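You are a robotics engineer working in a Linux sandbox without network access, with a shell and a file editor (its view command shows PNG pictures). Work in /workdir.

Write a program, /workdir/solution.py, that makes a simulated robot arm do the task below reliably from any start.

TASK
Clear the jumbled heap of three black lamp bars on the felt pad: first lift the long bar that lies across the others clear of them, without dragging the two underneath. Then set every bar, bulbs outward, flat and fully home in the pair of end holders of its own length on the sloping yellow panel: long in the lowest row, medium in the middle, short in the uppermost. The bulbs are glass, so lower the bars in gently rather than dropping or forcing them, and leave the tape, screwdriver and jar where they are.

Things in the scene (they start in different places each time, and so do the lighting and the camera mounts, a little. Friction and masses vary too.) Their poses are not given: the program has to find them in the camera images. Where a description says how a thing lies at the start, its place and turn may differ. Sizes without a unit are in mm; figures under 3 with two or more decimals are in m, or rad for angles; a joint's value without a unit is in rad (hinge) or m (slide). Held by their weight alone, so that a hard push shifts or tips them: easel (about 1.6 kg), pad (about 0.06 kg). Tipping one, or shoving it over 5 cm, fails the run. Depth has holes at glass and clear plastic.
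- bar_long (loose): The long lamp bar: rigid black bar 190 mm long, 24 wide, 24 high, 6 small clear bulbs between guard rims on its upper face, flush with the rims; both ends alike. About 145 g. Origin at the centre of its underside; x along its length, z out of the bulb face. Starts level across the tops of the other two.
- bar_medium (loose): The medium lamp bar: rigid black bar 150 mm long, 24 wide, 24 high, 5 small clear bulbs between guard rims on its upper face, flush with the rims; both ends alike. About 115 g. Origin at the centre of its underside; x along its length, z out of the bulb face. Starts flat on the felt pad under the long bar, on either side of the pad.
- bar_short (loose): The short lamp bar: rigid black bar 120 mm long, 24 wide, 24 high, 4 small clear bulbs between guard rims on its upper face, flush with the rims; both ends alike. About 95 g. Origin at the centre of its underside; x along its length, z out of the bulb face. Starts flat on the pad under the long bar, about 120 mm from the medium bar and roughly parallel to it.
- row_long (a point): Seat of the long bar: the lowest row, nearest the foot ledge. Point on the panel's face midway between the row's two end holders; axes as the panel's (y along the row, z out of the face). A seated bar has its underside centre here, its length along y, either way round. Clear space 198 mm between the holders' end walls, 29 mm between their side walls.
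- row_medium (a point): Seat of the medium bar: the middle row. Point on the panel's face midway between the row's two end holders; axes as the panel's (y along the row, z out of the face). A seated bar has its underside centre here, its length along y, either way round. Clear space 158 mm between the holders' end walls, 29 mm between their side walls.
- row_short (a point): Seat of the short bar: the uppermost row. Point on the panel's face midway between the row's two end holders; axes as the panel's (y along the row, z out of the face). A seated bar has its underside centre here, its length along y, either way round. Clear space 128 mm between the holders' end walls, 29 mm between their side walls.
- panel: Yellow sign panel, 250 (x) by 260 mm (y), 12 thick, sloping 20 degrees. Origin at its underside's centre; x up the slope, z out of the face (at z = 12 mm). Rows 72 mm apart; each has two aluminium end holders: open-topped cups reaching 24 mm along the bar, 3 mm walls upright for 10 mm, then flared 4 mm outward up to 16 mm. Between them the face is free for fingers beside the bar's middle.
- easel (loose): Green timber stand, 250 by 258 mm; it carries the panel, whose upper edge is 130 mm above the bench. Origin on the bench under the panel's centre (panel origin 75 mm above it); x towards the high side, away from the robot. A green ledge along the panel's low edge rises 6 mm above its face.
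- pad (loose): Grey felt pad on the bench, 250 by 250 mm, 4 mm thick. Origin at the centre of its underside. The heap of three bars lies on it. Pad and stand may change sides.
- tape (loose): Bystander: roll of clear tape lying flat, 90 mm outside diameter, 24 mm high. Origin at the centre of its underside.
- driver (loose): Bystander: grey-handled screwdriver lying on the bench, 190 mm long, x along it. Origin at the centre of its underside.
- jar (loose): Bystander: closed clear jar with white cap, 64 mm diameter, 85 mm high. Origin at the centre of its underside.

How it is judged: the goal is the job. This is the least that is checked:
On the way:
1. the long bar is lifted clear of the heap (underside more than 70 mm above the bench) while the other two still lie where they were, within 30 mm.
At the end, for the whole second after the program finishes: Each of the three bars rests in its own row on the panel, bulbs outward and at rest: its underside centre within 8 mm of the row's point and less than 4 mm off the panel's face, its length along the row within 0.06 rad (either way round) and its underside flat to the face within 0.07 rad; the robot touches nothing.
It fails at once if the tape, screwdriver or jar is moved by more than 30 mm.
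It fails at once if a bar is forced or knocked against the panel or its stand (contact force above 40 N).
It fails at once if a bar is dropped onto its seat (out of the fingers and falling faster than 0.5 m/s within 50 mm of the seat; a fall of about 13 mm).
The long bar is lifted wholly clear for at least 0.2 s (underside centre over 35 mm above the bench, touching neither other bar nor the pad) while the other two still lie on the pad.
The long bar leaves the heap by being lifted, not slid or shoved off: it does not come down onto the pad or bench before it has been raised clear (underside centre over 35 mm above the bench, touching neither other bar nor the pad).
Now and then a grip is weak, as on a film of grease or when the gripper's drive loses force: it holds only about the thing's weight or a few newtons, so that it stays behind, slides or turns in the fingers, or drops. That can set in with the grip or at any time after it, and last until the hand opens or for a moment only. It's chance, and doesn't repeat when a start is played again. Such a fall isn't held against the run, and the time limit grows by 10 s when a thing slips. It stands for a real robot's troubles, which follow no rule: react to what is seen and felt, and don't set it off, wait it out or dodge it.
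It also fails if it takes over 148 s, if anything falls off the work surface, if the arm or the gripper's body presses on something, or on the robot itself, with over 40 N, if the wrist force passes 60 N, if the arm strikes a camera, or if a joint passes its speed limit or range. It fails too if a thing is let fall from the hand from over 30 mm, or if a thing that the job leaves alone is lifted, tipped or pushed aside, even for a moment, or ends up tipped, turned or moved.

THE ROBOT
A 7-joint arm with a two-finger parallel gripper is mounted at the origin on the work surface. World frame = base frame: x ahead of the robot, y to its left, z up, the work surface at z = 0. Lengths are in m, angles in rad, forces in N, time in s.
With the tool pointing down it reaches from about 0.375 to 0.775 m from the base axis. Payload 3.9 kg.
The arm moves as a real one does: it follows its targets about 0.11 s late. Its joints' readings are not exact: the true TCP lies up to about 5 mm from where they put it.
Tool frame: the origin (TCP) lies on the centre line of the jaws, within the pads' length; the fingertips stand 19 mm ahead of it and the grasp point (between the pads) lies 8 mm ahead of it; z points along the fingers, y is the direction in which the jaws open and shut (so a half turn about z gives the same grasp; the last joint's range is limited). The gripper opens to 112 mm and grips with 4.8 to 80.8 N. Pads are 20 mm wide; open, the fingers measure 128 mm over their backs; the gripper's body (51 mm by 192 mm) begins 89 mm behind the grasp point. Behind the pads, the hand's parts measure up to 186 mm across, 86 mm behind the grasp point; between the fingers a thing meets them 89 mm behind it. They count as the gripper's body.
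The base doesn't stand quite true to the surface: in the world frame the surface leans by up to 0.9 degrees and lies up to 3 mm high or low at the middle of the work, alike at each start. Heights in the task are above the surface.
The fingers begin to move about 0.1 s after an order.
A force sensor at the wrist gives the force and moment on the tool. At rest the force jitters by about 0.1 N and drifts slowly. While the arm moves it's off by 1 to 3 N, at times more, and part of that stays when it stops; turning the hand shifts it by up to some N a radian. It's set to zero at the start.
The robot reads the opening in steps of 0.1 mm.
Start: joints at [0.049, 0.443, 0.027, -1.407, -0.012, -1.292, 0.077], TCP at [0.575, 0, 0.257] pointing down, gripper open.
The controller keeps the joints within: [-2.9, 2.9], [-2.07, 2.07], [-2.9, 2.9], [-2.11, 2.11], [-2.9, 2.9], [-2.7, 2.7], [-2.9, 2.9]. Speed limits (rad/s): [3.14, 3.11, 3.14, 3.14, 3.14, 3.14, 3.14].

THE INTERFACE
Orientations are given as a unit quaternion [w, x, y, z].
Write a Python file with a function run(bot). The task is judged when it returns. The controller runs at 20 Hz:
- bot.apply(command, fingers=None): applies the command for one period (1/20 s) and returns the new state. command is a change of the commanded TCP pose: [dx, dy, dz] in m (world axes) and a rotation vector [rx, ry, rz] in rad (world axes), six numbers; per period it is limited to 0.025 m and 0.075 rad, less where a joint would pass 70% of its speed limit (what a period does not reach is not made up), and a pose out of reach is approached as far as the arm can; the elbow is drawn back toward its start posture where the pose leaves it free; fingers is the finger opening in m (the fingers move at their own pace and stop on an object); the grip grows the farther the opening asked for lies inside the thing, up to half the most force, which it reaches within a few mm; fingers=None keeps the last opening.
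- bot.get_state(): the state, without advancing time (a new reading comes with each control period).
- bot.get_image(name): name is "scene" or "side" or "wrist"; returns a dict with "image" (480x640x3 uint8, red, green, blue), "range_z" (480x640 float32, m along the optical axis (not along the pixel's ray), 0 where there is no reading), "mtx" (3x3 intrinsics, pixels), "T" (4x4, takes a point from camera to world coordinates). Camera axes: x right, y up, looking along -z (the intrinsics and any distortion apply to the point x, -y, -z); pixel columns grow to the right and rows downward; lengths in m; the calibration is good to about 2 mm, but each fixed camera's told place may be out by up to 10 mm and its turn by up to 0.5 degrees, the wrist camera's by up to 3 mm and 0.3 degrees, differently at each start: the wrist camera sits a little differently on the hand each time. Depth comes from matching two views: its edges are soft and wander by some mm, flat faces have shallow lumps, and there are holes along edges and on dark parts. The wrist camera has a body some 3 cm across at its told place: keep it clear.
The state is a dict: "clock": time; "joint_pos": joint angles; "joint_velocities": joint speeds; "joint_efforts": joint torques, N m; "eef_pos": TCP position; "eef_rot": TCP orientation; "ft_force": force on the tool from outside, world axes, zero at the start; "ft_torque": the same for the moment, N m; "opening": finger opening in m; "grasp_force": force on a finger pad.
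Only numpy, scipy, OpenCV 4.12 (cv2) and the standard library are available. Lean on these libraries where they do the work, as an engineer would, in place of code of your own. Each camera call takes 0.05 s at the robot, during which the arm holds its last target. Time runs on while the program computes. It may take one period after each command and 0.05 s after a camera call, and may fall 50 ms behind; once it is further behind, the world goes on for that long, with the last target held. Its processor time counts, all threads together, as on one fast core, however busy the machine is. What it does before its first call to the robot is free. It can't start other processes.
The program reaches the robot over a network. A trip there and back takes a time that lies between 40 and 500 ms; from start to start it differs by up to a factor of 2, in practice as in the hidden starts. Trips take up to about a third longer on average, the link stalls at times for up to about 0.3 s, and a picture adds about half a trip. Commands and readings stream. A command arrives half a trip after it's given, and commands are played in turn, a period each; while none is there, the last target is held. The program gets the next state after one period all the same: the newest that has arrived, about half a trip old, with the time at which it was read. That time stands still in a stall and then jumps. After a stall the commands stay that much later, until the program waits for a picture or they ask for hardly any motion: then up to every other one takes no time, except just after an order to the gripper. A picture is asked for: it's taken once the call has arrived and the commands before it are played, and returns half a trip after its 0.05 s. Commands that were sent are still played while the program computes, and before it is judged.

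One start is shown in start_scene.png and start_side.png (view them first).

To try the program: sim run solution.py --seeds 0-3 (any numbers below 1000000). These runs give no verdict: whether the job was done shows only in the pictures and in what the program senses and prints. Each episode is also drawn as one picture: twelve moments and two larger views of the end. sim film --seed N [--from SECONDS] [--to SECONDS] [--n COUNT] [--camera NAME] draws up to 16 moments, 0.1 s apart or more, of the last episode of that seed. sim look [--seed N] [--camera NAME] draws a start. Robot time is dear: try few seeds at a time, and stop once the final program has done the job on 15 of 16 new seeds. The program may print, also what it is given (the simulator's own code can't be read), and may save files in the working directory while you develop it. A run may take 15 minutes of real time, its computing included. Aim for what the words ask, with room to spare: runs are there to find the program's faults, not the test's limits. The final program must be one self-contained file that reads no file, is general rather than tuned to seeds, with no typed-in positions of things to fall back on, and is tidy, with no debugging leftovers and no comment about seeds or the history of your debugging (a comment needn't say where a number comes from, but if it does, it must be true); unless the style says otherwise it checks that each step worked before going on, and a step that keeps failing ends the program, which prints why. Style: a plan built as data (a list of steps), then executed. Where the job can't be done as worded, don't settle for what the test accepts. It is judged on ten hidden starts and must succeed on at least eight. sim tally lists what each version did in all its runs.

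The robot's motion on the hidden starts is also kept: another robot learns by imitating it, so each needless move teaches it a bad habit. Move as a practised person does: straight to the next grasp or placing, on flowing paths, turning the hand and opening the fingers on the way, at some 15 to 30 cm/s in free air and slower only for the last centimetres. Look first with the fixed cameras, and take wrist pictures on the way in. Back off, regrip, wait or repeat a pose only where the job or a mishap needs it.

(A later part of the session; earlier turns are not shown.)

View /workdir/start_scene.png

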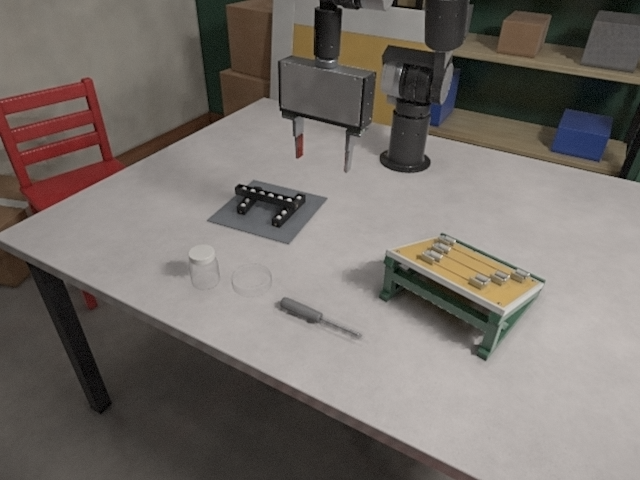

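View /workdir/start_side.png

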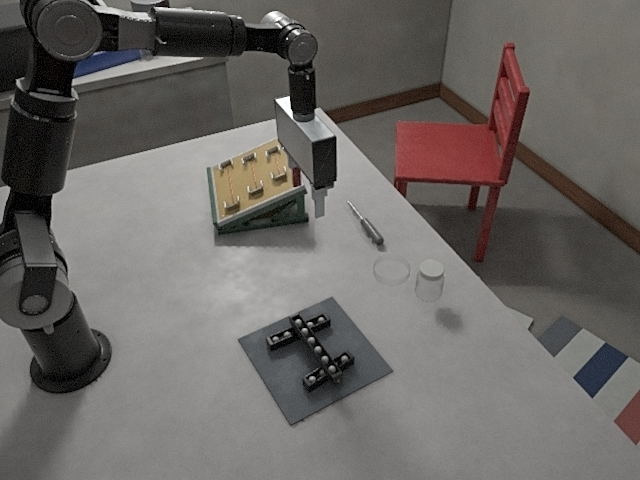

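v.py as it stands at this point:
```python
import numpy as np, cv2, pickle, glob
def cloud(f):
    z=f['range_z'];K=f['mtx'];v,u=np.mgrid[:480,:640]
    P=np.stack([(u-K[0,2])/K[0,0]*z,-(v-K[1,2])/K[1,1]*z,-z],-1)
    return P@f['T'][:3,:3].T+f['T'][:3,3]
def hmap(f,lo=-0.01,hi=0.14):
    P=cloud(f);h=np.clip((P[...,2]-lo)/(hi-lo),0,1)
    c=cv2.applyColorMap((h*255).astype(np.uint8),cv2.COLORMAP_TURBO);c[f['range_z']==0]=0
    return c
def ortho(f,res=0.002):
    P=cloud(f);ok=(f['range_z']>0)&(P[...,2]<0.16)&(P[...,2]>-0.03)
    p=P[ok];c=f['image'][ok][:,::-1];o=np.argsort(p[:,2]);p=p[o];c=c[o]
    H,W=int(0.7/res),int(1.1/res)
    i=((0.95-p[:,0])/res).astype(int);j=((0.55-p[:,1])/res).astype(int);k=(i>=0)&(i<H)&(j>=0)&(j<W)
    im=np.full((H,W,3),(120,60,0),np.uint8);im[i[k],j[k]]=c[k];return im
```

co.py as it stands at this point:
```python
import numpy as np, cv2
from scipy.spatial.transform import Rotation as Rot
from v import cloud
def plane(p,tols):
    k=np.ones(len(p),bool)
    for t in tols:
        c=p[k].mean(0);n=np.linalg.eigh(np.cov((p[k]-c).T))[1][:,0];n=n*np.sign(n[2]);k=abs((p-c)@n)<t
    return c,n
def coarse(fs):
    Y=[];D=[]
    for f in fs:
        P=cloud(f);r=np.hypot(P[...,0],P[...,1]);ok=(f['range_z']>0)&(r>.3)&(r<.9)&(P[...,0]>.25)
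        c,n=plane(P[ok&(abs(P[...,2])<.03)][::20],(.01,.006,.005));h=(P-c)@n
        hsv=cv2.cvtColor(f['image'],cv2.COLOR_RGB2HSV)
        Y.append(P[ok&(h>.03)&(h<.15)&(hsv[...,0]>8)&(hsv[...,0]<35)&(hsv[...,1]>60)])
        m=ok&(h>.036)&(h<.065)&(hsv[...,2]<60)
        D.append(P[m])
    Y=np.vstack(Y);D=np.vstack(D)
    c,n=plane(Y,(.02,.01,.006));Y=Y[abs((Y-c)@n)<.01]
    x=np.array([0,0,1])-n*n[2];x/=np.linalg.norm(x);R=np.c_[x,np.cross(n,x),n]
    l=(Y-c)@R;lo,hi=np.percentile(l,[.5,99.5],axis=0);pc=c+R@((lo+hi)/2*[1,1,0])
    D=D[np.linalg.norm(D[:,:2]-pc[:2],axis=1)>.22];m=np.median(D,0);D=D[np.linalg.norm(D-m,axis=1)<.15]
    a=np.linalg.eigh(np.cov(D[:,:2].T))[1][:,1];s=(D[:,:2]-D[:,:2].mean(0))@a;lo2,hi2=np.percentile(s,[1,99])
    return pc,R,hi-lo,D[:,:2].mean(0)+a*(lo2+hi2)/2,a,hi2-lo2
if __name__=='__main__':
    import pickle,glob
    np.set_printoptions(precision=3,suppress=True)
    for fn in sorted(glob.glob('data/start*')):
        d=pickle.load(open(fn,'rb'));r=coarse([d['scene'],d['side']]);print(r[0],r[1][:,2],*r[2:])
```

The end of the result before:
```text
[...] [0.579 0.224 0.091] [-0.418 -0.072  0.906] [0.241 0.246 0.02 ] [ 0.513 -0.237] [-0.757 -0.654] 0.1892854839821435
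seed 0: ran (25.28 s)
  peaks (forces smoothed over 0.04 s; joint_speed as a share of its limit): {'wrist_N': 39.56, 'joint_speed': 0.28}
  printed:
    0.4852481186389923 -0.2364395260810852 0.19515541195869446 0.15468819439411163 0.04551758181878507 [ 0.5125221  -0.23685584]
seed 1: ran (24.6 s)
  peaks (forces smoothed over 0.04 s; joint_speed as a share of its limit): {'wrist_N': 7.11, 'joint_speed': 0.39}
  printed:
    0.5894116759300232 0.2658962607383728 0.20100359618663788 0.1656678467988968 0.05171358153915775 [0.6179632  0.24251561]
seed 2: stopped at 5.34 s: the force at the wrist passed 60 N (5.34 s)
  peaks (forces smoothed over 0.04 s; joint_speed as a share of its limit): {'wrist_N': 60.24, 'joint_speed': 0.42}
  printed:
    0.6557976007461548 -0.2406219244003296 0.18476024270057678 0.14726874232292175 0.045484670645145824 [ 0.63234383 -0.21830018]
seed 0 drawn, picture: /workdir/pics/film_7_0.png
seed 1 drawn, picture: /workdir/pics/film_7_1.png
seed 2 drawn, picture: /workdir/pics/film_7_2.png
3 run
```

```bash
cd /workdir; ls data; python3 -c "
from v import *
rows=[]
for fn in sorted(glob.glob('data/close*')):
  p,l=pickle.load(open(fn,'rb'))
  rows.append(np.hstack([p['heap']['image'][:340,:,::-1],hmap(p['heap'],-0.01,0.07)[:340]]))
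  rows.append(np.hstack([p['over']['image'][:340,:,::-1],p['long']['image'][:340,:,::-1]]))
cv2.imwrite('o.png',np.vstack(rows))
"
```

View /workdir/o.png

```text
close_61431.pkl
close_63184.pkl
start_0_32569.pkl
start_1_32614.pkl
start_2_32691.pkl
start_3_32906.pkl
```

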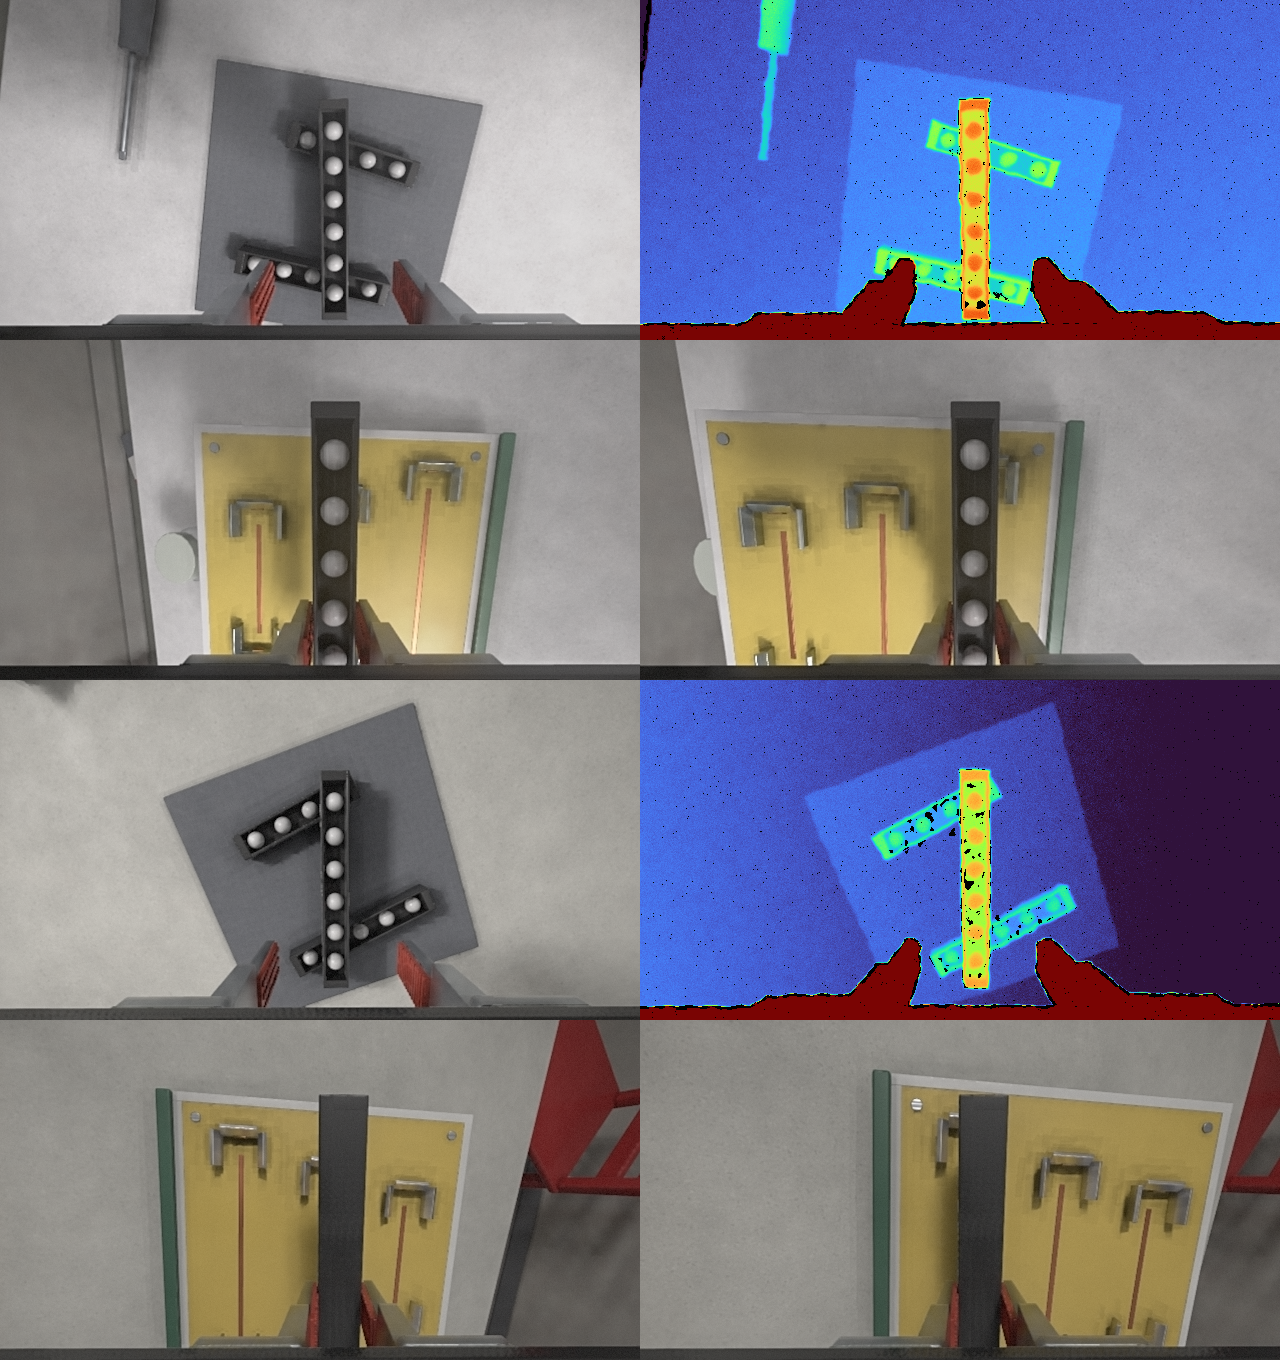

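```bash
cd /workdir; cat > a.py <<'E'
from v import *
from co import plane
np.set_printoptions(precision=4,suppress=True,linewidth=170)
out=[]
for fn in sorted(glob.glob('data/close*')):
  p,l=pickle.load(open(fn,'rb'))
  print(fn)
  for i,(q,f,s) in enumerate(l):
    if 66<i<145 and i%4==0: print(i,f,s['clock'],s['opening'],round(s['grasp_force'],1),s['ft_force'])
  n=len(l)
  for i in list(range(145,n-60,8))+list(range(n-60,n-10,2)):
    q,f,s=l[i];print(i,round(s['clock'],2),q[:3],s['eef_pos'],s['ft_force'],s['ft_torque'])
  row=[]
  for k in ('over','long'):
    f=p[k];print(k,f['q'][:3]-f['s']['eef_pos'])
    P=cloud(f);hsv=cv2.cvtColor(f['image'],cv2.COLOR_RGB2HSV);m=(hsv[...,0]>10)&(hsv[...,0]<35)&(hsv[...,1]>80)&(f['range_z']>.15)
    c,nn=plane(P[m],(.005,.002,.001));print(c,nn,np.degrees(np.arccos(nn[2])))
    h=(P-c)@nn;im=cv2.applyColorMap((np.clip((h+.004)/.022,0,1)*255).astype(np.uint8),cv2.COLORMAP_TURBO);row.append(im[:340])
  out.append(np.hstack(row))
p,l=pickle.load(open(sorted(glob.glob('data/close*'))[0],'rb'))
f=p['long'];z=f['range_z']
a=cv2.resize(f['image'][40:340,180:500,::-1],None,fx=2,fy=2,interpolation=cv2.INTER_CUBIC)
from scipy.spatial.transform import Rotation as Rot
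s=f['s'];Pt=(cloud(f)-s['eef_pos'])@Rot.from_quat(s['eef_rot'],scalar_first=True).as_matrix()
b=cv2.applyColorMap((np.clip((-Pt[...,2]+.025)/.04,0,1)*255).astype(np.uint8),cv2.COLORMAP_TURBO);b[z==0]=0
out.append(np.hstack([a,cv2.resize(b[40:340,180:500],None,fx=2,fy=2,interpolation=0)]))
print(Pt[55:300:3,335]*1000);print(Pt[140,305:365:2]*1000)
cv2.imwrite('o.png',np.vstack(out))
E
python3 a.py
```

View /workdir/o.png

```text
data/close_61431.pkl
68 0.03 4.8083 0.07003999999999999 0.0 [-0.6195  0.4039  0.4798]
72 0.03 5.0083 0.07003999999999999 0.3 [-0.4766  0.4082  0.3986]
76 0.026 5.2083 0.06798 0.3 [0.2683 0.3882 0.3596]
80 0.026 5.4083 0.045217 0.2 [-0.1811  0.0837  0.0863]
84 0.024 5.6083 0.028634 1.3 [-0.5642  0.3634 -0.9518]
88 0.024 5.8083 0.026059 0.1 [-1.0809  0.0882 -0.2163]
92 0.023 6.0083 0.024926 5.0 [-0.5842  0.1964 -1.0543]
96 0.023 6.2083 0.024102 4.8 [-0.5562  0.1703 -0.8372]
100 0.022 6.4083 0.023792999999999998 31.3 [-0.8014  0.1569 -1.0532]
104 0.022 6.6083 0.023792999999999998 34.3 [-0.7254  0.2378 -1.328 ]
108 0.021 6.8083 0.023792999999999998 40.3 [-0.7028  0.3457 -1.4401]
112 0.021 7.0083 0.023792999999999998 40.3 [-0.7707  0.1198 -1.4285]
116 0.02 7.2083 0.023792999999999998 40.3 [-0.8139  0.1807 -1.4118]
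120 0.02 7.4083 0.023792999999999998 40.3 [-0.7859  0.2185 -1.425 ]
124 0.018 7.6083 0.023792999999999998 40.3 [-0.8152  0.4    -1.4971]
128 0.018 7.8083 0.023792999999999998 40.3 [-0.6605  0.3971 -1.5881]
132 0.01 8.0083 0.023792999999999998 40.3 [-0.7622  0.3646 -1.4693]
136 0.01 8.2083 0.023792999999999998 40.4 [-0.2083  0.1044 -1.2844]
140 None 8.4083 0.023896 12.7 [-0.6136  0.4314 -1.1311]
144 None 8.6083 0.023896 12.7 [-1.0318  0.2244 -0.5397]
145 8.66 [0.5894 0.2659 0.0734] [0.5897 0.2658 0.0544] [-1.1154  0.1901 -0.4561] [-0.0132  0.0879 -0.0105]
153 9.06 [0.5894 0.2659 0.1325] [0.5878 0.2649 0.0715] [ 0.04   -0.221  -2.7955] [ 0.0315  0.0189 -0.004 ]
161 9.46 [0.5894 0.2659 0.1775] [0.5897 0.2658 0.1322] [-0.9679  0.9081 -2.3092] [ 0.038   0.0052 -0.001 ]
169 10.37 [0.5894 0.2417 0.1806] [0.5896 0.2658 0.1807] [-0.6417  0.1911 -1.9224] [ 0.0369 -0.0087 -0.0112]
177 10.77 [0.5893 0.1517 0.1827] [0.589  0.2462 0.1812] [-1.3843  1.8626 -2.2135] [ 0.1446  0.0423 -0.0106]
185 11.17 [0.5891 0.0274 0.1857] [0.5897 0.1564 0.184 ] [-0.8464  0.5405 -1.8985] [ 0.0658  0.1198 -0.0083]
193 11.57 [ 0.5889 -0.097   0.1886] [0.5902 0.0313 0.1876] [-1.0259 -0.1964 -2.006 ] [ 0.046   0.2559 -0.0103]
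201 11.97 [ 0.5888 -0.187   0.1908] [ 0.5888 -0.0966  0.1908] [ 0.2201 -1.8164 -1.6175] [-0.0199  0.3986 -0.0237]
209 12.88 [ 0.5909 -0.2112  0.1908] [ 0.5882 -0.2117  0.1925] [-0.5364  0.3011 -1.9001] [ 0.0569  0.5062 -0.015 ]
217 13.28 [ 0.6269 -0.2116  0.1818] [ 0.5916 -0.2118  0.1917] [-0.8643  0.6361 -1.597 ] [ 0.058   0.5502 -0.0037]
225 13.68 [ 0.6629 -0.2121  0.1727] [ 0.6269 -0.2129  0.1826] [-0.5923 -0.1463 -1.895 ] [ 0.05    0.5174 -0.0137]
233 14.58 [ 0.6504 -0.2119  0.1669] [ 0.6653 -0.212   0.1725] [-0.884   0.2527 -1.8503] [ 0.0453  0.5083 -0.0021]
241 14.98 [ 0.6119 -0.2114  0.1531] [ 0.6521 -0.2086  0.1647] [-0.153   0.15   -1.4052] [0.0768 0.4698 0.0159]
249 15.89 [ 0.5954 -0.2112  0.1471] [ 0.5979 -0.2111  0.1486] [-0.7186  0.2664 -2.0279] [ 0.0471  0.5112 -0.0096]
257 16.29 [ 0.5634 -0.2108  0.1356] [ 0.5958 -0.211   0.1473] [ 0.0425  0.4815 -1.5186] [ 0.0462  0.4496 -0.0028]
265 16.69 [ 0.5314 -0.2104  0.1241] [ 0.5642 -0.2111  0.1366] [ 0.0657 -0.0245 -1.6819] [0.0488 0.504  0.0052]
273 17.59 [ 0.5383 -0.2105  0.122 ] [ 0.5297 -0.2111  0.1243] [-0.4767  0.3363 -1.7976] [0.0477 0.5105 0.001 ]
281 17.99 [ 0.5614 -0.2108  0.1182] [ 0.5381 -0.2122  0.1254] [-0.8     0.0181 -1.5308] [ 0.0269  0.5193 -0.0169]
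289 18.39 [ 0.5702 -0.2109  0.1168] [ 0.5615 -0.2107  0.1189] [ 0.0052  0.109  -1.9637] [ 0.0505  0.4928 -0.0107]
297 18.79 [ 0.5702 -0.2109  0.1168] [ 0.5705 -0.2109  0.1173] [-0.6994  0.1182 -1.885 ] [ 0.0487  0.5131 -0.0049]
305 19.19 [ 0.5708 -0.2109  0.1149] [ 0.5704 -0.2112  0.1174] [-0.5799  0.0608 -1.8108] [ 0.0473  0.5072 -0.0008]
313 19.59 [ 0.5715 -0.2109  0.113 ] [ 0.5701 -0.2105  0.1152] [-0.7139 -0.0856 -1.8507] [ 0.0439  0.5012 -0.0014]
321 19.99 [ 0.5722 -0.2109  0.1112] [ 0.5713 -0.2112  0.1136] [-0.7698  0.0134 -1.8453] [ 0.0425  0.5086 -0.0093]
322 20.04 [ 0.5723 -0.2109  0.1109] [ 0.5714 -0.2113  0.1133] [-0.9459  0.131  -1.6964] [ 0.0535  0.5003 -0.0045]
324 20.14 [ 0.5724 -0.2109  0.1105] [ 0.5716 -0.2114  0.1129] [-0.9146  0.1802 -1.848 ] [ 0.0515  0.5146 -0.0115]
326 20.24 [ 0.5726 -0.2109  0.11  ] [ 0.5721 -0.2117  0.1127] [-0.7048  0.1655 -1.8072] [ 0.052   0.4955 -0.018 ]
328 20.34 [ 0.5728 -0.2109  0.1095] [ 0.5723 -0.2116  0.1122] [-0.6545  0.3551 -1.8799] [ 0.0622  0.5031 -0.0022]
330 20.44 [ 0.573 -0.211  0.109] [ 0.5725 -0.2117  0.1118] [-0.4655  0.4055 -2.0176] [ 0.0632  0.5145 -0.0051]
332 20.54 [ 0.5731 -0.211   0.1086] [ 0.5726 -0.2117  0.1113] [-0.568   0.2527 -1.6049] [ 0.0552  0.5111 -0.0075]
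334 20.64 [ 0.5733 -0.211   0.1081] [ 0.5727 -0.2118  0.1108] [-0.7145  0.1613 -1.7477] [ 0.0439  0.5186 -0.0059]
336 20.74 [ 0.5735 -0.211   0.1076] [ 0.5728 -0.2118  0.1103] [-0.7441  0.0263 -1.6274] [0.0553 0.5185 0.0024]
338 20.84 [ 0.5736 -0.211   0.1072] [ 0.5729 -0.2119  0.1098] [-0.6933 -0.0311 -1.5838] [ 0.0482  0.5167 -0.0182]
340 20.94 [ 0.5738 -0.211   0.1067] [ 0.573  -0.2119  0.1093] [-0.7142  0.0954 -1.8996] [ 0.0393  0.5039 -0.0004]
342 21.04 [ 0.574  -0.211   0.1062] [ 0.5732 -0.212   0.1089] [-0.9531  0.2566 -1.1355] [0.0508 0.502  0.0054]
344 21.14 [ 0.5741 -0.211   0.1058] [ 0.5733 -0.2121  0.1085] [-1.6498  0.9863  0.7697] [0.097  0.4793 0.0201]
346 21.24 [ 0.5743 -0.211   0.1053] [ 0.5735 -0.2119  0.1081] [-3.5803 -0.3633  2.8873] [-0.3009  0.7642 -0.2322]
348 21.34 [ 0.5743 -0.211   0.1053] [ 0.5737 -0.2117  0.1077] [-3.8475  0.0181  2.6829] [-0.2644  0.779  -0.2103]
350 21.44 [ 0.5743 -0.211   0.1053] [ 0.5739 -0.2115  0.107 ] [-4.0954 -0.0831  3.0162] [-0.2378  0.807  -0.2027]
352 21.54 [ 0.5743 -0.211   0.1053] [ 0.5741 -0.2113  0.1064] [-4.1384  0.4293  3.1791] [-0.188   0.8296 -0.1866]
354 21.64 [ 0.5743 -0.211   0.1053] [ 0.5743 -0.2112  0.1059] [-3.998   0.7453  3.3514] [-0.1259  0.8148 -0.1508]
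356 21.74 [ 0.5743 -0.211   0.1053] [ 0.5744 -0.2111  0.1058] [-4.7155  0.0588  3.3898] [-0.2455  0.8907 -0.2119]
358 21.84 [ 0.5743 -0.211   0.1053] [ 0.5744 -0.2111  0.1058] [-4.7291  0.2153  3.3623] [-0.2309  0.8952 -0.2227]
360 21.94 [ 0.5743 -0.211   0.1053] [ 0.5744 -0.2111  0.1058] [-4.638   0.0791  3.3879] [-0.2314  0.9017 -0.2247]
362 22.04 [ 0.5743 -0.211   0.1054] [ 0.5744 -0.2111  0.1058] [-4.5712  0.3026  3.3313] [-0.2231  0.923  -0.2262]
364 22.14 [ 0.5739 -0.211   0.1064] [ 0.5744 -0.2111  0.1058] [-4.6324  0.3428  3.2978] [-0.2087  0.9233 -0.2082]
366 22.24 [ 0.5732 -0.211   0.1082] [ 0.5744 -0.2111  0.1058] [-4.7025  0.2404  3.4251] [-0.2138  0.9164 -0.2197]
368 22.34 [ 0.5724 -0.2109  0.1106] [ 0.5744 -0.2111  0.1058] [-4.6619  0.3284  3.3698] [-0.1934  0.9332 -0.2136]
370 22.44 [ 0.5714 -0.2109  0.1133] [ 0.5745 -0.2111  0.1059] [-5.6365  0.6327  2.7829] [-0.095   1.2191 -0.2405]
over [ 0.0011  0.0008 -0.0019]
[ 0.6118 -0.2526  0.0776] [-0.3326 -0.0044  0.9431] 19.426426092660808
long [-0.0002  0.0007 -0.0008]
[ 0.6362 -0.2504  0.086 ] [-0.3309 -0.0017  0.9437] 19.324494084897623
data/close_63184.pkl
68 0.03 4.7417 0.07003999999999999 0.0 [-0.7043 -0.9066  0.3661]
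72 0.03 4.9417 0.070143 13.7 [  8.9666 -11.7596  27.6078]
76 0.026 5.1417 0.066538 0.3 [-0.3995 -0.5528 -0.9213]
80 0.026 5.3417 0.043157 0.3 [-0.0149 -0.5926  0.3213]
84 0.024 5.5417 0.027913 0.8 [-0.9619 -0.1303 -0.2469]
88 0.024 5.7417 0.026059 1.0 [-0.3507 -0.3307 -0.8648]
92 0.023 5.9417 0.02472 2.4 [-0.54   -0.0854 -0.4342]
96 0.023 6.1417 0.024205 6.5 [-0.6533 -0.0928 -1.1285]
100 0.022 6.3417 0.023792999999999998 33.4 [-0.5673 -0.1028 -1.498 ]
104 0.022 6.5417 0.023792999999999998 34.7 [-0.692  -0.1614 -1.5015]
108 0.021 6.7417 0.023792999999999998 40.2 [-0.7579 -0.0555 -1.5537]
112 0.021 6.9417 0.023792999999999998 40.2 [-0.7628 -0.0615 -1.6417]
116 0.02 7.1417 0.023792999999999998 40.2 [-0.7142 -0.1175 -1.5501]
120 0.02 7.3417 0.023792999999999998 40.2 [-0.5939 -0.268  -1.7147]
124 0.018 7.5417 0.023792999999999998 40.2 [-0.6246  0.1332 -1.6018]
128 0.018 7.7417 0.023792999999999998 40.2 [-0.6714 -0.0778 -1.6443]
132 0.01 7.9417 0.023792999999999998 40.2 [-0.6292  0.0053 -1.6458]
136 0.01 8.1417 0.023792999999999998 40.2 [-0.6346 -0.1022 -1.5515]
140 None 8.3417 0.023792999999999998 40.2 [-0.7282 -0.0481 -1.4945]
144 None 8.5417 0.023792999999999998 40.2 [-0.6331 -0.0698 -1.5591]
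145 8.59 [ 0.4852 -0.2364  0.0682] [ 0.4855 -0.2365  0.0482] [-0.7071 -0.0774 -1.6307] [-0.0113  0.0461  0.0151]
153 8.99 [ 0.4852 -0.2364  0.1302] [ 0.4841 -0.2359  0.0668] [-0.9913 -0.9675 -1.294 ] [-0.0309  0.0288  0.0045]
161 9.39 [ 0.4852 -0.2364  0.1774] [ 0.4855 -0.2365  0.1315] [-1.534  -0.4635 -1.0689] [-0.0188  0.0417  0.0056]
169 10.28 [ 0.4879 -0.2135  0.1811] [ 0.4855 -0.2364  0.1805] [-0.7248 -0.3699 -1.5589] [-0.0305  0.0429 -0.0043]
177 10.68 [ 0.4977 -0.128   0.1851] [ 0.4874 -0.2147  0.1826] [-0.6902 -1.6478 -0.5798] [-0.1204  0.1162  0.0061]
185 11.07 [ 0.5113 -0.0098  0.1908] [ 0.4983 -0.1261  0.1866] [-0.671  -0.5869 -2.7306] [-0.0811  0.1993  0.0032]
193 11.47 [0.5249 0.1084 0.1964] [ 0.5117 -0.0066  0.1923] [-0.4445 -0.7145 -4.0131] [-0.0855  0.3548  0.0066]
201 11.88 [0.5348 0.1939 0.2004] [0.5246 0.1108 0.1986] [-1.7109 -1.5992 -2.4997] [-0.1156  0.5148  0.0074]
209 12.76 [0.5395 0.2172 0.2012] [0.5366 0.2175 0.2024] [-0.7731 -0.4926 -1.7819] [-0.1485  0.6416  0.0063]
217 13.16 [0.5748 0.2233 0.1955] [0.5417 0.2161 0.2024] [-0.7543 -0.9204 -1.4345] [-0.1667  0.6463 -0.0073]
225 13.56 [0.61   0.2294 0.1897] [0.5761 0.2264 0.1961] [-1.1462 -0.4179 -2.0977] [-0.1431  0.6562  0.0147]
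233 14.43 [0.5982 0.2274 0.1828] [0.6127 0.2288 0.1897] [-0.7807 -0.662  -2.1417] [-0.1486  0.6466  0.007 ]
241 14.83 [0.5617 0.2211 0.1655] [0.598  0.2259 0.1798] [-1.1846 -0.3689 -2.5242] [-0.1391  0.6253  0.0064]
249 15.72 [0.5461 0.2184 0.158 ] [0.5484 0.2188 0.1598] [-0.5162 -0.4883 -1.9304] [-0.1331  0.6364  0.009 ]
257 16.12 [0.5157 0.2131 0.1436] [0.546  0.2176 0.1582] [ 0.1658 -0.424  -1.4523] [-0.1351  0.5812  0.0227]
265 16.52 [0.4854 0.2079 0.1292] [0.5149 0.2129 0.1437] [-0.9311  0.1722 -1.518 ] [-0.1466  0.6449  0.0077]
273 17.39 [0.4924 0.2091 0.1277] [0.4835 0.208  0.1291] [-0.5474 -0.7539 -1.8848] [-0.1596  0.6333  0.0147]
281 17.79 [0.5154 0.2131 0.1261] [0.4939 0.2084 0.1286] [-0.851  -0.7591 -1.587 ] [-0.1433  0.6416  0.0095]
289 18.19 [0.5241 0.2146 0.1255] [0.5163 0.2128 0.1267] [-1.2178 -1.2242 -2.2066] [-0.1421  0.6248 -0.0009]
297 18.59 [0.5241 0.2146 0.1255] [0.5244 0.2146 0.126 ] [-0.844  -0.5986 -1.5909] [-0.1521  0.6356  0.0092]
305 18.99 [0.5249 0.2147 0.1237] [0.5248 0.2138 0.1258] [-0.7283 -0.9432 -1.966 ] [-0.1624  0.6251 -0.01  ]
313 19.39 [0.5258 0.2149 0.1219] [0.5244 0.214  0.1238] [-0.8282 -0.4157 -2.0526] [-0.1454  0.6267  0.0064]
321 19.79 [0.5266 0.215  0.1201] [0.5259 0.2147 0.1224] [-0.8753 -0.3406 -1.7565] [-0.1474  0.634   0.0099]
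329 20.19 [0.5274 0.2151 0.1183] [0.5269 0.2149 0.1206] [-0.6614 -0.4377 -1.6502] [-0.1403  0.634   0.0122]
337 20.59 [0.5283 0.2153 0.1164] [0.5278 0.2151 0.1188] [-0.3149 -0.581  -1.9379] [-0.1429  0.6336  0.0063]
340 20.74 [0.5286 0.2153 0.1158] [0.5281 0.2151 0.1182] [-0.8618 -0.5162 -2.0772] [-0.137   0.638   0.0139]
342 20.84 [0.5288 0.2154 0.1153] [0.5283 0.2152 0.1177] [-0.6664 -0.5804 -1.7165] [-0.1404  0.6308  0.0035]
344 20.94 [0.529  0.2154 0.1149] [0.5285 0.2152 0.1173] [-0.8718 -0.7145 -1.9525] [-0.1345  0.6361  0.0065]
346 21.04 [0.5292 0.2155 0.1144] [0.5287 0.2153 0.1168] [-0.9236 -0.5025 -1.7845] [-0.1428  0.6401  0.0127]
348 21.14 [0.5294 0.2155 0.114 ] [0.5289 0.2153 0.1163] [-0.8499 -0.3269 -1.684 ] [-0.1331  0.6361  0.0089]
350 21.24 [0.5296 0.2155 0.1135] [0.5291 0.2154 0.1159] [-0.6617 -0.5223 -1.6799] [-0.1572  0.6446  0.0129]
352 21.34 [0.5298 0.2156 0.113 ] [0.5293 0.2154 0.1154] [-0.7559 -0.4698 -1.7276] [-0.1323  0.6316  0.0032]
354 21.44 [0.53   0.2156 0.1126] [0.5295 0.2155 0.115 ] [-0.8868 -0.3047 -1.5634] [-0.122   0.6412  0.0126]
356 21.54 [0.5303 0.2156 0.1121] [0.5297 0.2156 0.1145] [-0.9114 -0.3345 -1.7564] [-0.1346  0.6337  0.0129]
358 21.64 [0.5305 0.2157 0.1117] [0.5299 0.2156 0.1141] [-1.0725 -0.2366 -1.368 ] [-0.1785  0.6313 -0.0177]
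360 21.74 [0.5307 0.2157 0.1112] [0.5301 0.2157 0.1137] [-2.0581 -0.2453  0.0889] [-0.2106  0.6679 -0.0338]
362 21.84 [0.5309 0.2157 0.1108] [0.5301 0.2157 0.1132] [-2.7932  0.2051  1.5618] [-0.2033  0.8099 -0.1094]
364 21.94 [0.5311 0.2158 0.1103] [0.5301 0.2157 0.1126] [-3.6774  0.1979  1.8791] [-0.2041  0.8672 -0.0913]
366 22.04 [0.5311 0.2158 0.1103] [0.5304 0.2159 0.1122] [-4.511  -0.2471  1.9553] [-0.2561  0.9797 -0.1402]
368 22.14 [0.5311 0.2158 0.1103] [0.5306 0.216  0.1118] [-4.35   -0.1388  1.7835] [-0.2374  1.0002 -0.1294]
370 22.24 [0.5311 0.2158 0.1103] [0.5309 0.2162 0.1113] [-4.6673 -0.1641  1.9743] [-0.2403  0.9855 -0.1286]
372 22.34 [0.5311 0.2158 0.1103] [0.5311 0.2163 0.111 ] [-4.6429  0.2468  2.1027] [-0.1892  1.0028 -0.102 ]
374 22.44 [0.5311 0.2158 0.1103] [0.5313 0.2162 0.111 ] [-4.707   0.5644  2.2632] [-0.1296  0.9871 -0.0508]
376 22.54 [0.5311 0.2158 0.1103] [0.5315 0.2161 0.1111] [-4.4176  0.634   2.2559] [-0.0544  0.9374 -0.0155]
378 22.64 [0.5311 0.2158 0.1103] [0.5317 0.2159 0.1112] [-4.4473  0.924   2.4037] [-0.009   0.8891  0.0345]
380 22.74 [0.531  0.2158 0.1105] [0.5319 0.2157 0.1112] [-4.1531  1.1815  2.7372] [0.0427 0.8336 0.0766]
382 22.84 [0.5306 0.2157 0.1114] [0.532  0.2155 0.1112] [-3.8577  1.5786  2.7985] [0.0768 0.7786 0.1155]
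384 22.94 [0.5298 0.2156 0.1132] [0.5321 0.2153 0.1113] [-3.9685  1.8421  3.1845] [0.1053 0.7357 0.1312]
386 23.04 [0.5287 0.2154 0.1154] [0.5321 0.2152 0.1113] [-3.2754  0.8601  3.1054] [-0.0651  0.6136  0.0489]
388 23.14 [0.5275 0.2152 0.118 ] [0.532  0.2152 0.1114] [-2.4471  0.033   2.0293] [-0.2146  0.5381 -0.0095]
over [ 0.0014 -0.0007 -0.0014]
[0.5585 0.2537 0.0814] [-0.3273 -0.0471  0.9437] 19.311852639936525
long [-0.0004 -0.0008 -0.0027]
[0.5786 0.265  0.0889] [-0.3268 -0.0469  0.9439] 19.276015971853973
[[ 151.3941   -0.0931  140.4441]
 [ 148.5899   -0.1278  138.6736]
 [  67.1941   -8.8219 -172.7376]
 [ 110.3022   -3.9198    2.2542]
 [ 109.1123   -3.8959    2.8093]
 [ 107.6137   -3.9078    2.0867]
 [ 106.2585   -3.9025    1.9778]
 [ 105.0075   -3.8831    2.366 ]
 [ 104.1975   -3.8024    4.9237]
 [ 104.3196   -3.5836   12.349 ]
 [ 103.8468   -3.4339   17.3105]
 [ 102.4504   -3.4128   17.7259]
 [ 101.011    -3.3967   17.9661]
 [  99.7817   -3.3435   19.5007]
 [  98.0857   -3.3674   18.3303]
 [  95.1974   -3.6155    9.3258]
 [  93.0194   -3.7518    4.2516]
 [  91.6531   -3.7353    4.5166]
 [  89.9934   -3.7816    2.5972]
 [  88.6663   -3.7556    3.1941]
 [  87.195    -3.7622    2.6569]
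 [  85.7238   -3.7697    2.0897]
 [  84.5012   -3.7049    4.0207]
 [  83.1832   -3.6588    5.2964]
 [  81.835    -3.614     6.5234]
 [  81.2598   -3.2529   18.6137]
 [  79.5998   -3.2839   17.2123]
 [  78.106    -3.2387   18.4229]
 [  76.4993   -3.2455   17.8504]
 [  74.9179   -3.2365   17.8166]
 [  73.371    -3.191    19.0243]
 [  71.7633   -3.1881   18.7821]
 [  70.1612   -3.1705   19.0333]
 [  68.5404   -3.1882   18.0904]
 [  66.9421   -3.4777    7.9573]
 [  65.4446   -3.5736    4.3947]
 [  63.9378   -3.5665    4.3147]
 [  62.4782   -3.6162    2.3203]
 [  60.9552   -3.5892    2.908 ]
 [  59.4587   -3.5908    2.5368]
 [  57.9628   -3.5924    2.1639]
 [  56.4069   -3.5644    2.7765]
 [  54.7399   -3.496     4.7356]
 [  52.8528   -3.3588    8.9744]
 [  50.5506   -3.1061   17.0279]
 [  48.8037   -3.0725   17.7922]
 [  47.1222   -3.0633   17.7452]
 [  45.3727   -3.0375   18.2427]
 [  43.6928   -3.0327   18.0486]
 [  41.8348   -2.9875   19.1787]
 [  40.2346   -3.0037   18.2898]
 [  38.4796   -2.9867   18.4931]
 [  38.2251   -3.2596    9.2066]
 [  36.9818   -3.3242    6.7577]
 [  35.9364   -3.4166    3.4085]
 [  34.6189   -3.4555    1.8111]
 [  32.7943   -3.4112    2.9209]
 [  31.5017   -3.4509    1.3048]
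 [  29.3067   -3.3571    4.0082]
 [  27.871    -3.376     3.0627]
 [  24.9651   -3.1977    8.4735]
 [  21.0002   -2.8967   17.8054]
 [  19.1168   -2.8748   18.1468]
 [  17.5699   -2.8945   17.1482]
 [  15.5141   -2.8543   18.0715]
 [  13.7867   -2.8533   17.7342]
 [  11.9322   -2.8388   17.832 ]
 [   9.921    -2.8086   18.4219]
 [  10.1094   -3.0045   11.8381]
 [  10.0763   -3.1672    6.3258]
 [   8.9001   -3.211     4.5952]
 [   7.7128   -3.2514    2.9763]
 [   6.0545   -3.2467    2.7804]
 [   4.1271   -3.2184    3.3263]
 [   2.9869   -3.2597    1.685 ]
 [   1.2851   -3.2516    1.5964]
 [  -1.1133   -3.1865    3.2888]
 [  -6.8977   -2.8515   13.3836]
 [ -10.4315   -2.7091   17.4477]
 [ -12.29     -2.702    17.2912]
 [ -14.333    -2.6813   17.5539]
 [ -16.3862   -2.6608   17.8091]]
[[  78.4939  -22.6927   72.5098]
 [  78.465   -21.2577   71.8872]
 [  78.5086  -19.9008   72.8365]
 [  77.3827  -17.5331   48.4026]
 [  75.4266  -14.8384    5.9498]
 [  75.3609  -13.7761    4.5279]
 [  75.8128  -12.9798   14.3387]
 [  75.9802  -11.9694   17.9762]
 [  76.007   -10.8844   18.5598]
 [  75.9932   -9.7882   18.2631]
 [  76.0368   -8.6946   19.2133]
 [  75.9991   -7.6013   18.3982]
 [  75.9598   -6.5178   17.5489]
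 [  75.9763   -5.4224   17.91  ]
 [  75.9943   -4.3222   18.3038]
 [  76.0397   -3.1999   19.2926]
 [  76.0335   -2.1056   19.1617]
 [  76.034    -1.0068   19.1744]
 [  76.0425    0.1002   19.3636]
 [  75.9653    1.1123   17.6894]
 [  76.0501    2.3089   19.5345]
 [  75.9755    3.3064   17.9171]
 [  76.0122    4.4531   18.7176]
 [  75.8701    5.3174   15.6352]
 [  75.3856    5.546     5.1186]
 [  75.2925    6.3893    3.1001]
 [  67.1941   -8.8219 -172.7376]
 [  78.0566   14.2818   63.1257]
 [  78.4854   16.5975   72.4402]
 [  78.469    17.9623   72.0882]]
```

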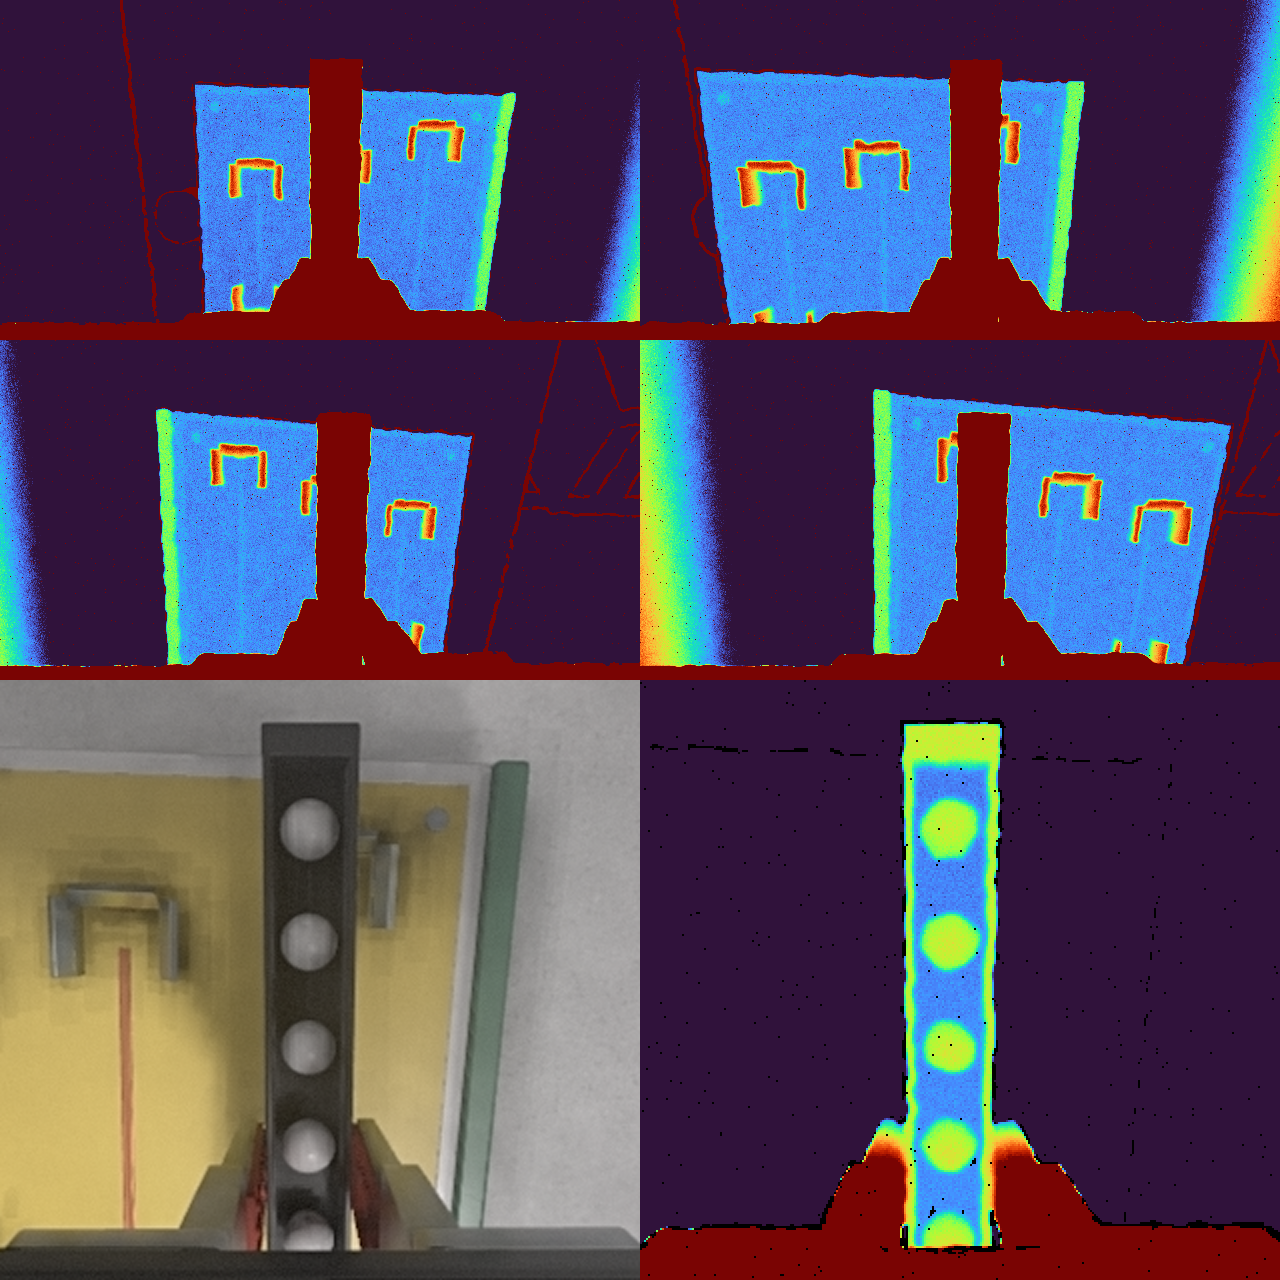

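```bash
cd /workdir; cat > a.py <<'E'
from v import *
from co import plane
from scipy.spatial.transform import Rotation as Rot
np.set_printoptions(precision=1,suppress=True,linewidth=170)
out=[]
for fn in sorted(glob.glob('data/close*')):
  p,l=pickle.load(open(fn,'rb'))
  print([ (round(s['clock'],1),round(s['grasp_force'])) for q,f,s in l[134::8]])
  f=p['over'];P=cloud(f);hsv=cv2.cvtColor(f['image'],cv2.COLOR_RGB2HSV);m=(hsv[...,0]>10)&(hsv[...,0]<35)&(hsv[...,1]>70)&(f['range_z']>.15)
  c,n=plane(P[m],(.005,.002,.001));x=np.array([0,0,1])-n*n[2];x/=np.linalg.norm(x);R=np.c_[x,np.cross(n,x),n]
  L=(P-c)@R;k=m&(abs(L[...,2])<.002);k=cv2.morphologyEx(k.astype(np.uint8),cv2.MORPH_OPEN,np.ones((2,2)))>0
  (cx,cy),(w,h),an=cv2.minAreaRect(L[k][:,:2].astype(np.float32));an=(an+45)%90-45;c=c+R@[cx,cy,0];R=R@Rot.from_rotvec([0,0,np.radians(an)]).as_matrix();print(w*1e3,h*1e3,an)
  g=np.arange(-300,300)*.0005;X,Y=np.meshgrid(g,g);W=c+X[...,None]*R[:,0]+Y[...,None]*R[:,1]
  C=(W-f['T'][:3,3])@f['T'][:3,:3];K=f['mtx'];u=K[0,2]+K[0,0]*C[...,0]/-C[...,2];v=K[1,2]+K[1,1]*C[...,1]/C[...,2]
  im=cv2.remap(f['image'][...,::-1].copy(),u.astype(np.float32),v.astype(np.float32),cv2.INTER_CUBIC)
  L=(P-c)@R;k=(L[...,2]>.013)&(L[...,2]<.019)&(abs(L[...,0])<.12)&(abs(L[...,1])<.14)
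  for a in L[k]: im[int(a[1]*2000+300),int(a[0]*2000+300)]=(255,0,0)
  for xx in (-72,0,72): cv2.line(im,(300+2*xx,0),(300+2*xx,600),(0,255,0))
  for t in range(0,600,20): cv2.line(im,(0,t),(8 if t%100 else 20,t),(0,0,255));cv2.line(im,(t,0),(t,8 if t%100 else 20),(0,0,255))
  out.append(im)
  f=p['heap'];hsv=cv2.cvtColor(f['image'],cv2.COLOR_RGB2HSV)
s=f['s'];Pt=(cloud(f)-s['eef_pos'])@Rot.from_quat(s['eef_rot'],scalar_first=True).as_matrix();Q=Pt[(f['range_z']>0)&(Pt[...,2]<.03)]
b=np.zeros((500,1200,3),np.uint8)
for a in Q[::2]:
  cv2.circle(b,(int(300+a[1]*3000),int(400+a[2]*3000)),0,(255,255,255));cv2.circle(b,(int(900+a[0]*3000),int(400+a[2]*3000)),0,(255,255,255))
cv2.line(b,(0,400),(1200,400),(0,0,255));cv2.line(b,(900,0),(900,500),(0,0,255));cv2.line(b,(300,0),(300,500),(0,0,255))
cv2.imwrite('o.png',np.vstack([np.hstack(out),b]))
E
python3 a.py
```

View /workdir/o.png

```text
[(8.1, 40), (8.5, 13), (8.9, 40), (9.3, 40), (10.2, 40), (10.6, 40), (11.0, 40), (11.4, 40), (11.8, 40), (12.2, 40), (13.1, 40), (13.5, 40), (14.4, 40), (14.8, 40), (15.2, 40), (16.1, 40), (16.5, 40), (17.4, 40), (17.8, 40), (18.2, 40), (18.6, 40), (19.0, 40), (19.4, 40), (19.8, 40), (20.2, 40), (20.6, 40), (21.0, 40), (21.4, 40), (21.8, 40), (22.2, 40), (22.6, 40)]
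182.65175819396973 210.20656824111938 -0.6567153930664062
[(8.0, 40), (8.4, 40), (8.8, 40), (9.2, 40), (10.1, 40), (10.5, 40), (10.9, 40), (11.3, 40), (11.7, 40), (12.1, 40), (13.0, 40), (13.4, 40), (14.3, 40), (14.7, 40), (15.1, 40), (16.0, 40), (16.4, 40), (17.2, 40), (17.6, 40), (18.0, 40), (18.4, 40), (18.8, 40), (19.2, 40), (19.6, 40), (20.0, 40), (20.4, 40), (20.8, 40), (21.2, 40), (21.6, 40), (22.0, 40), (22.4, 40), (22.8, 40), (23.2, 40), (23.6, 40)]
208.01708102226257 238.53465914726257 -1.4385528564453125
```

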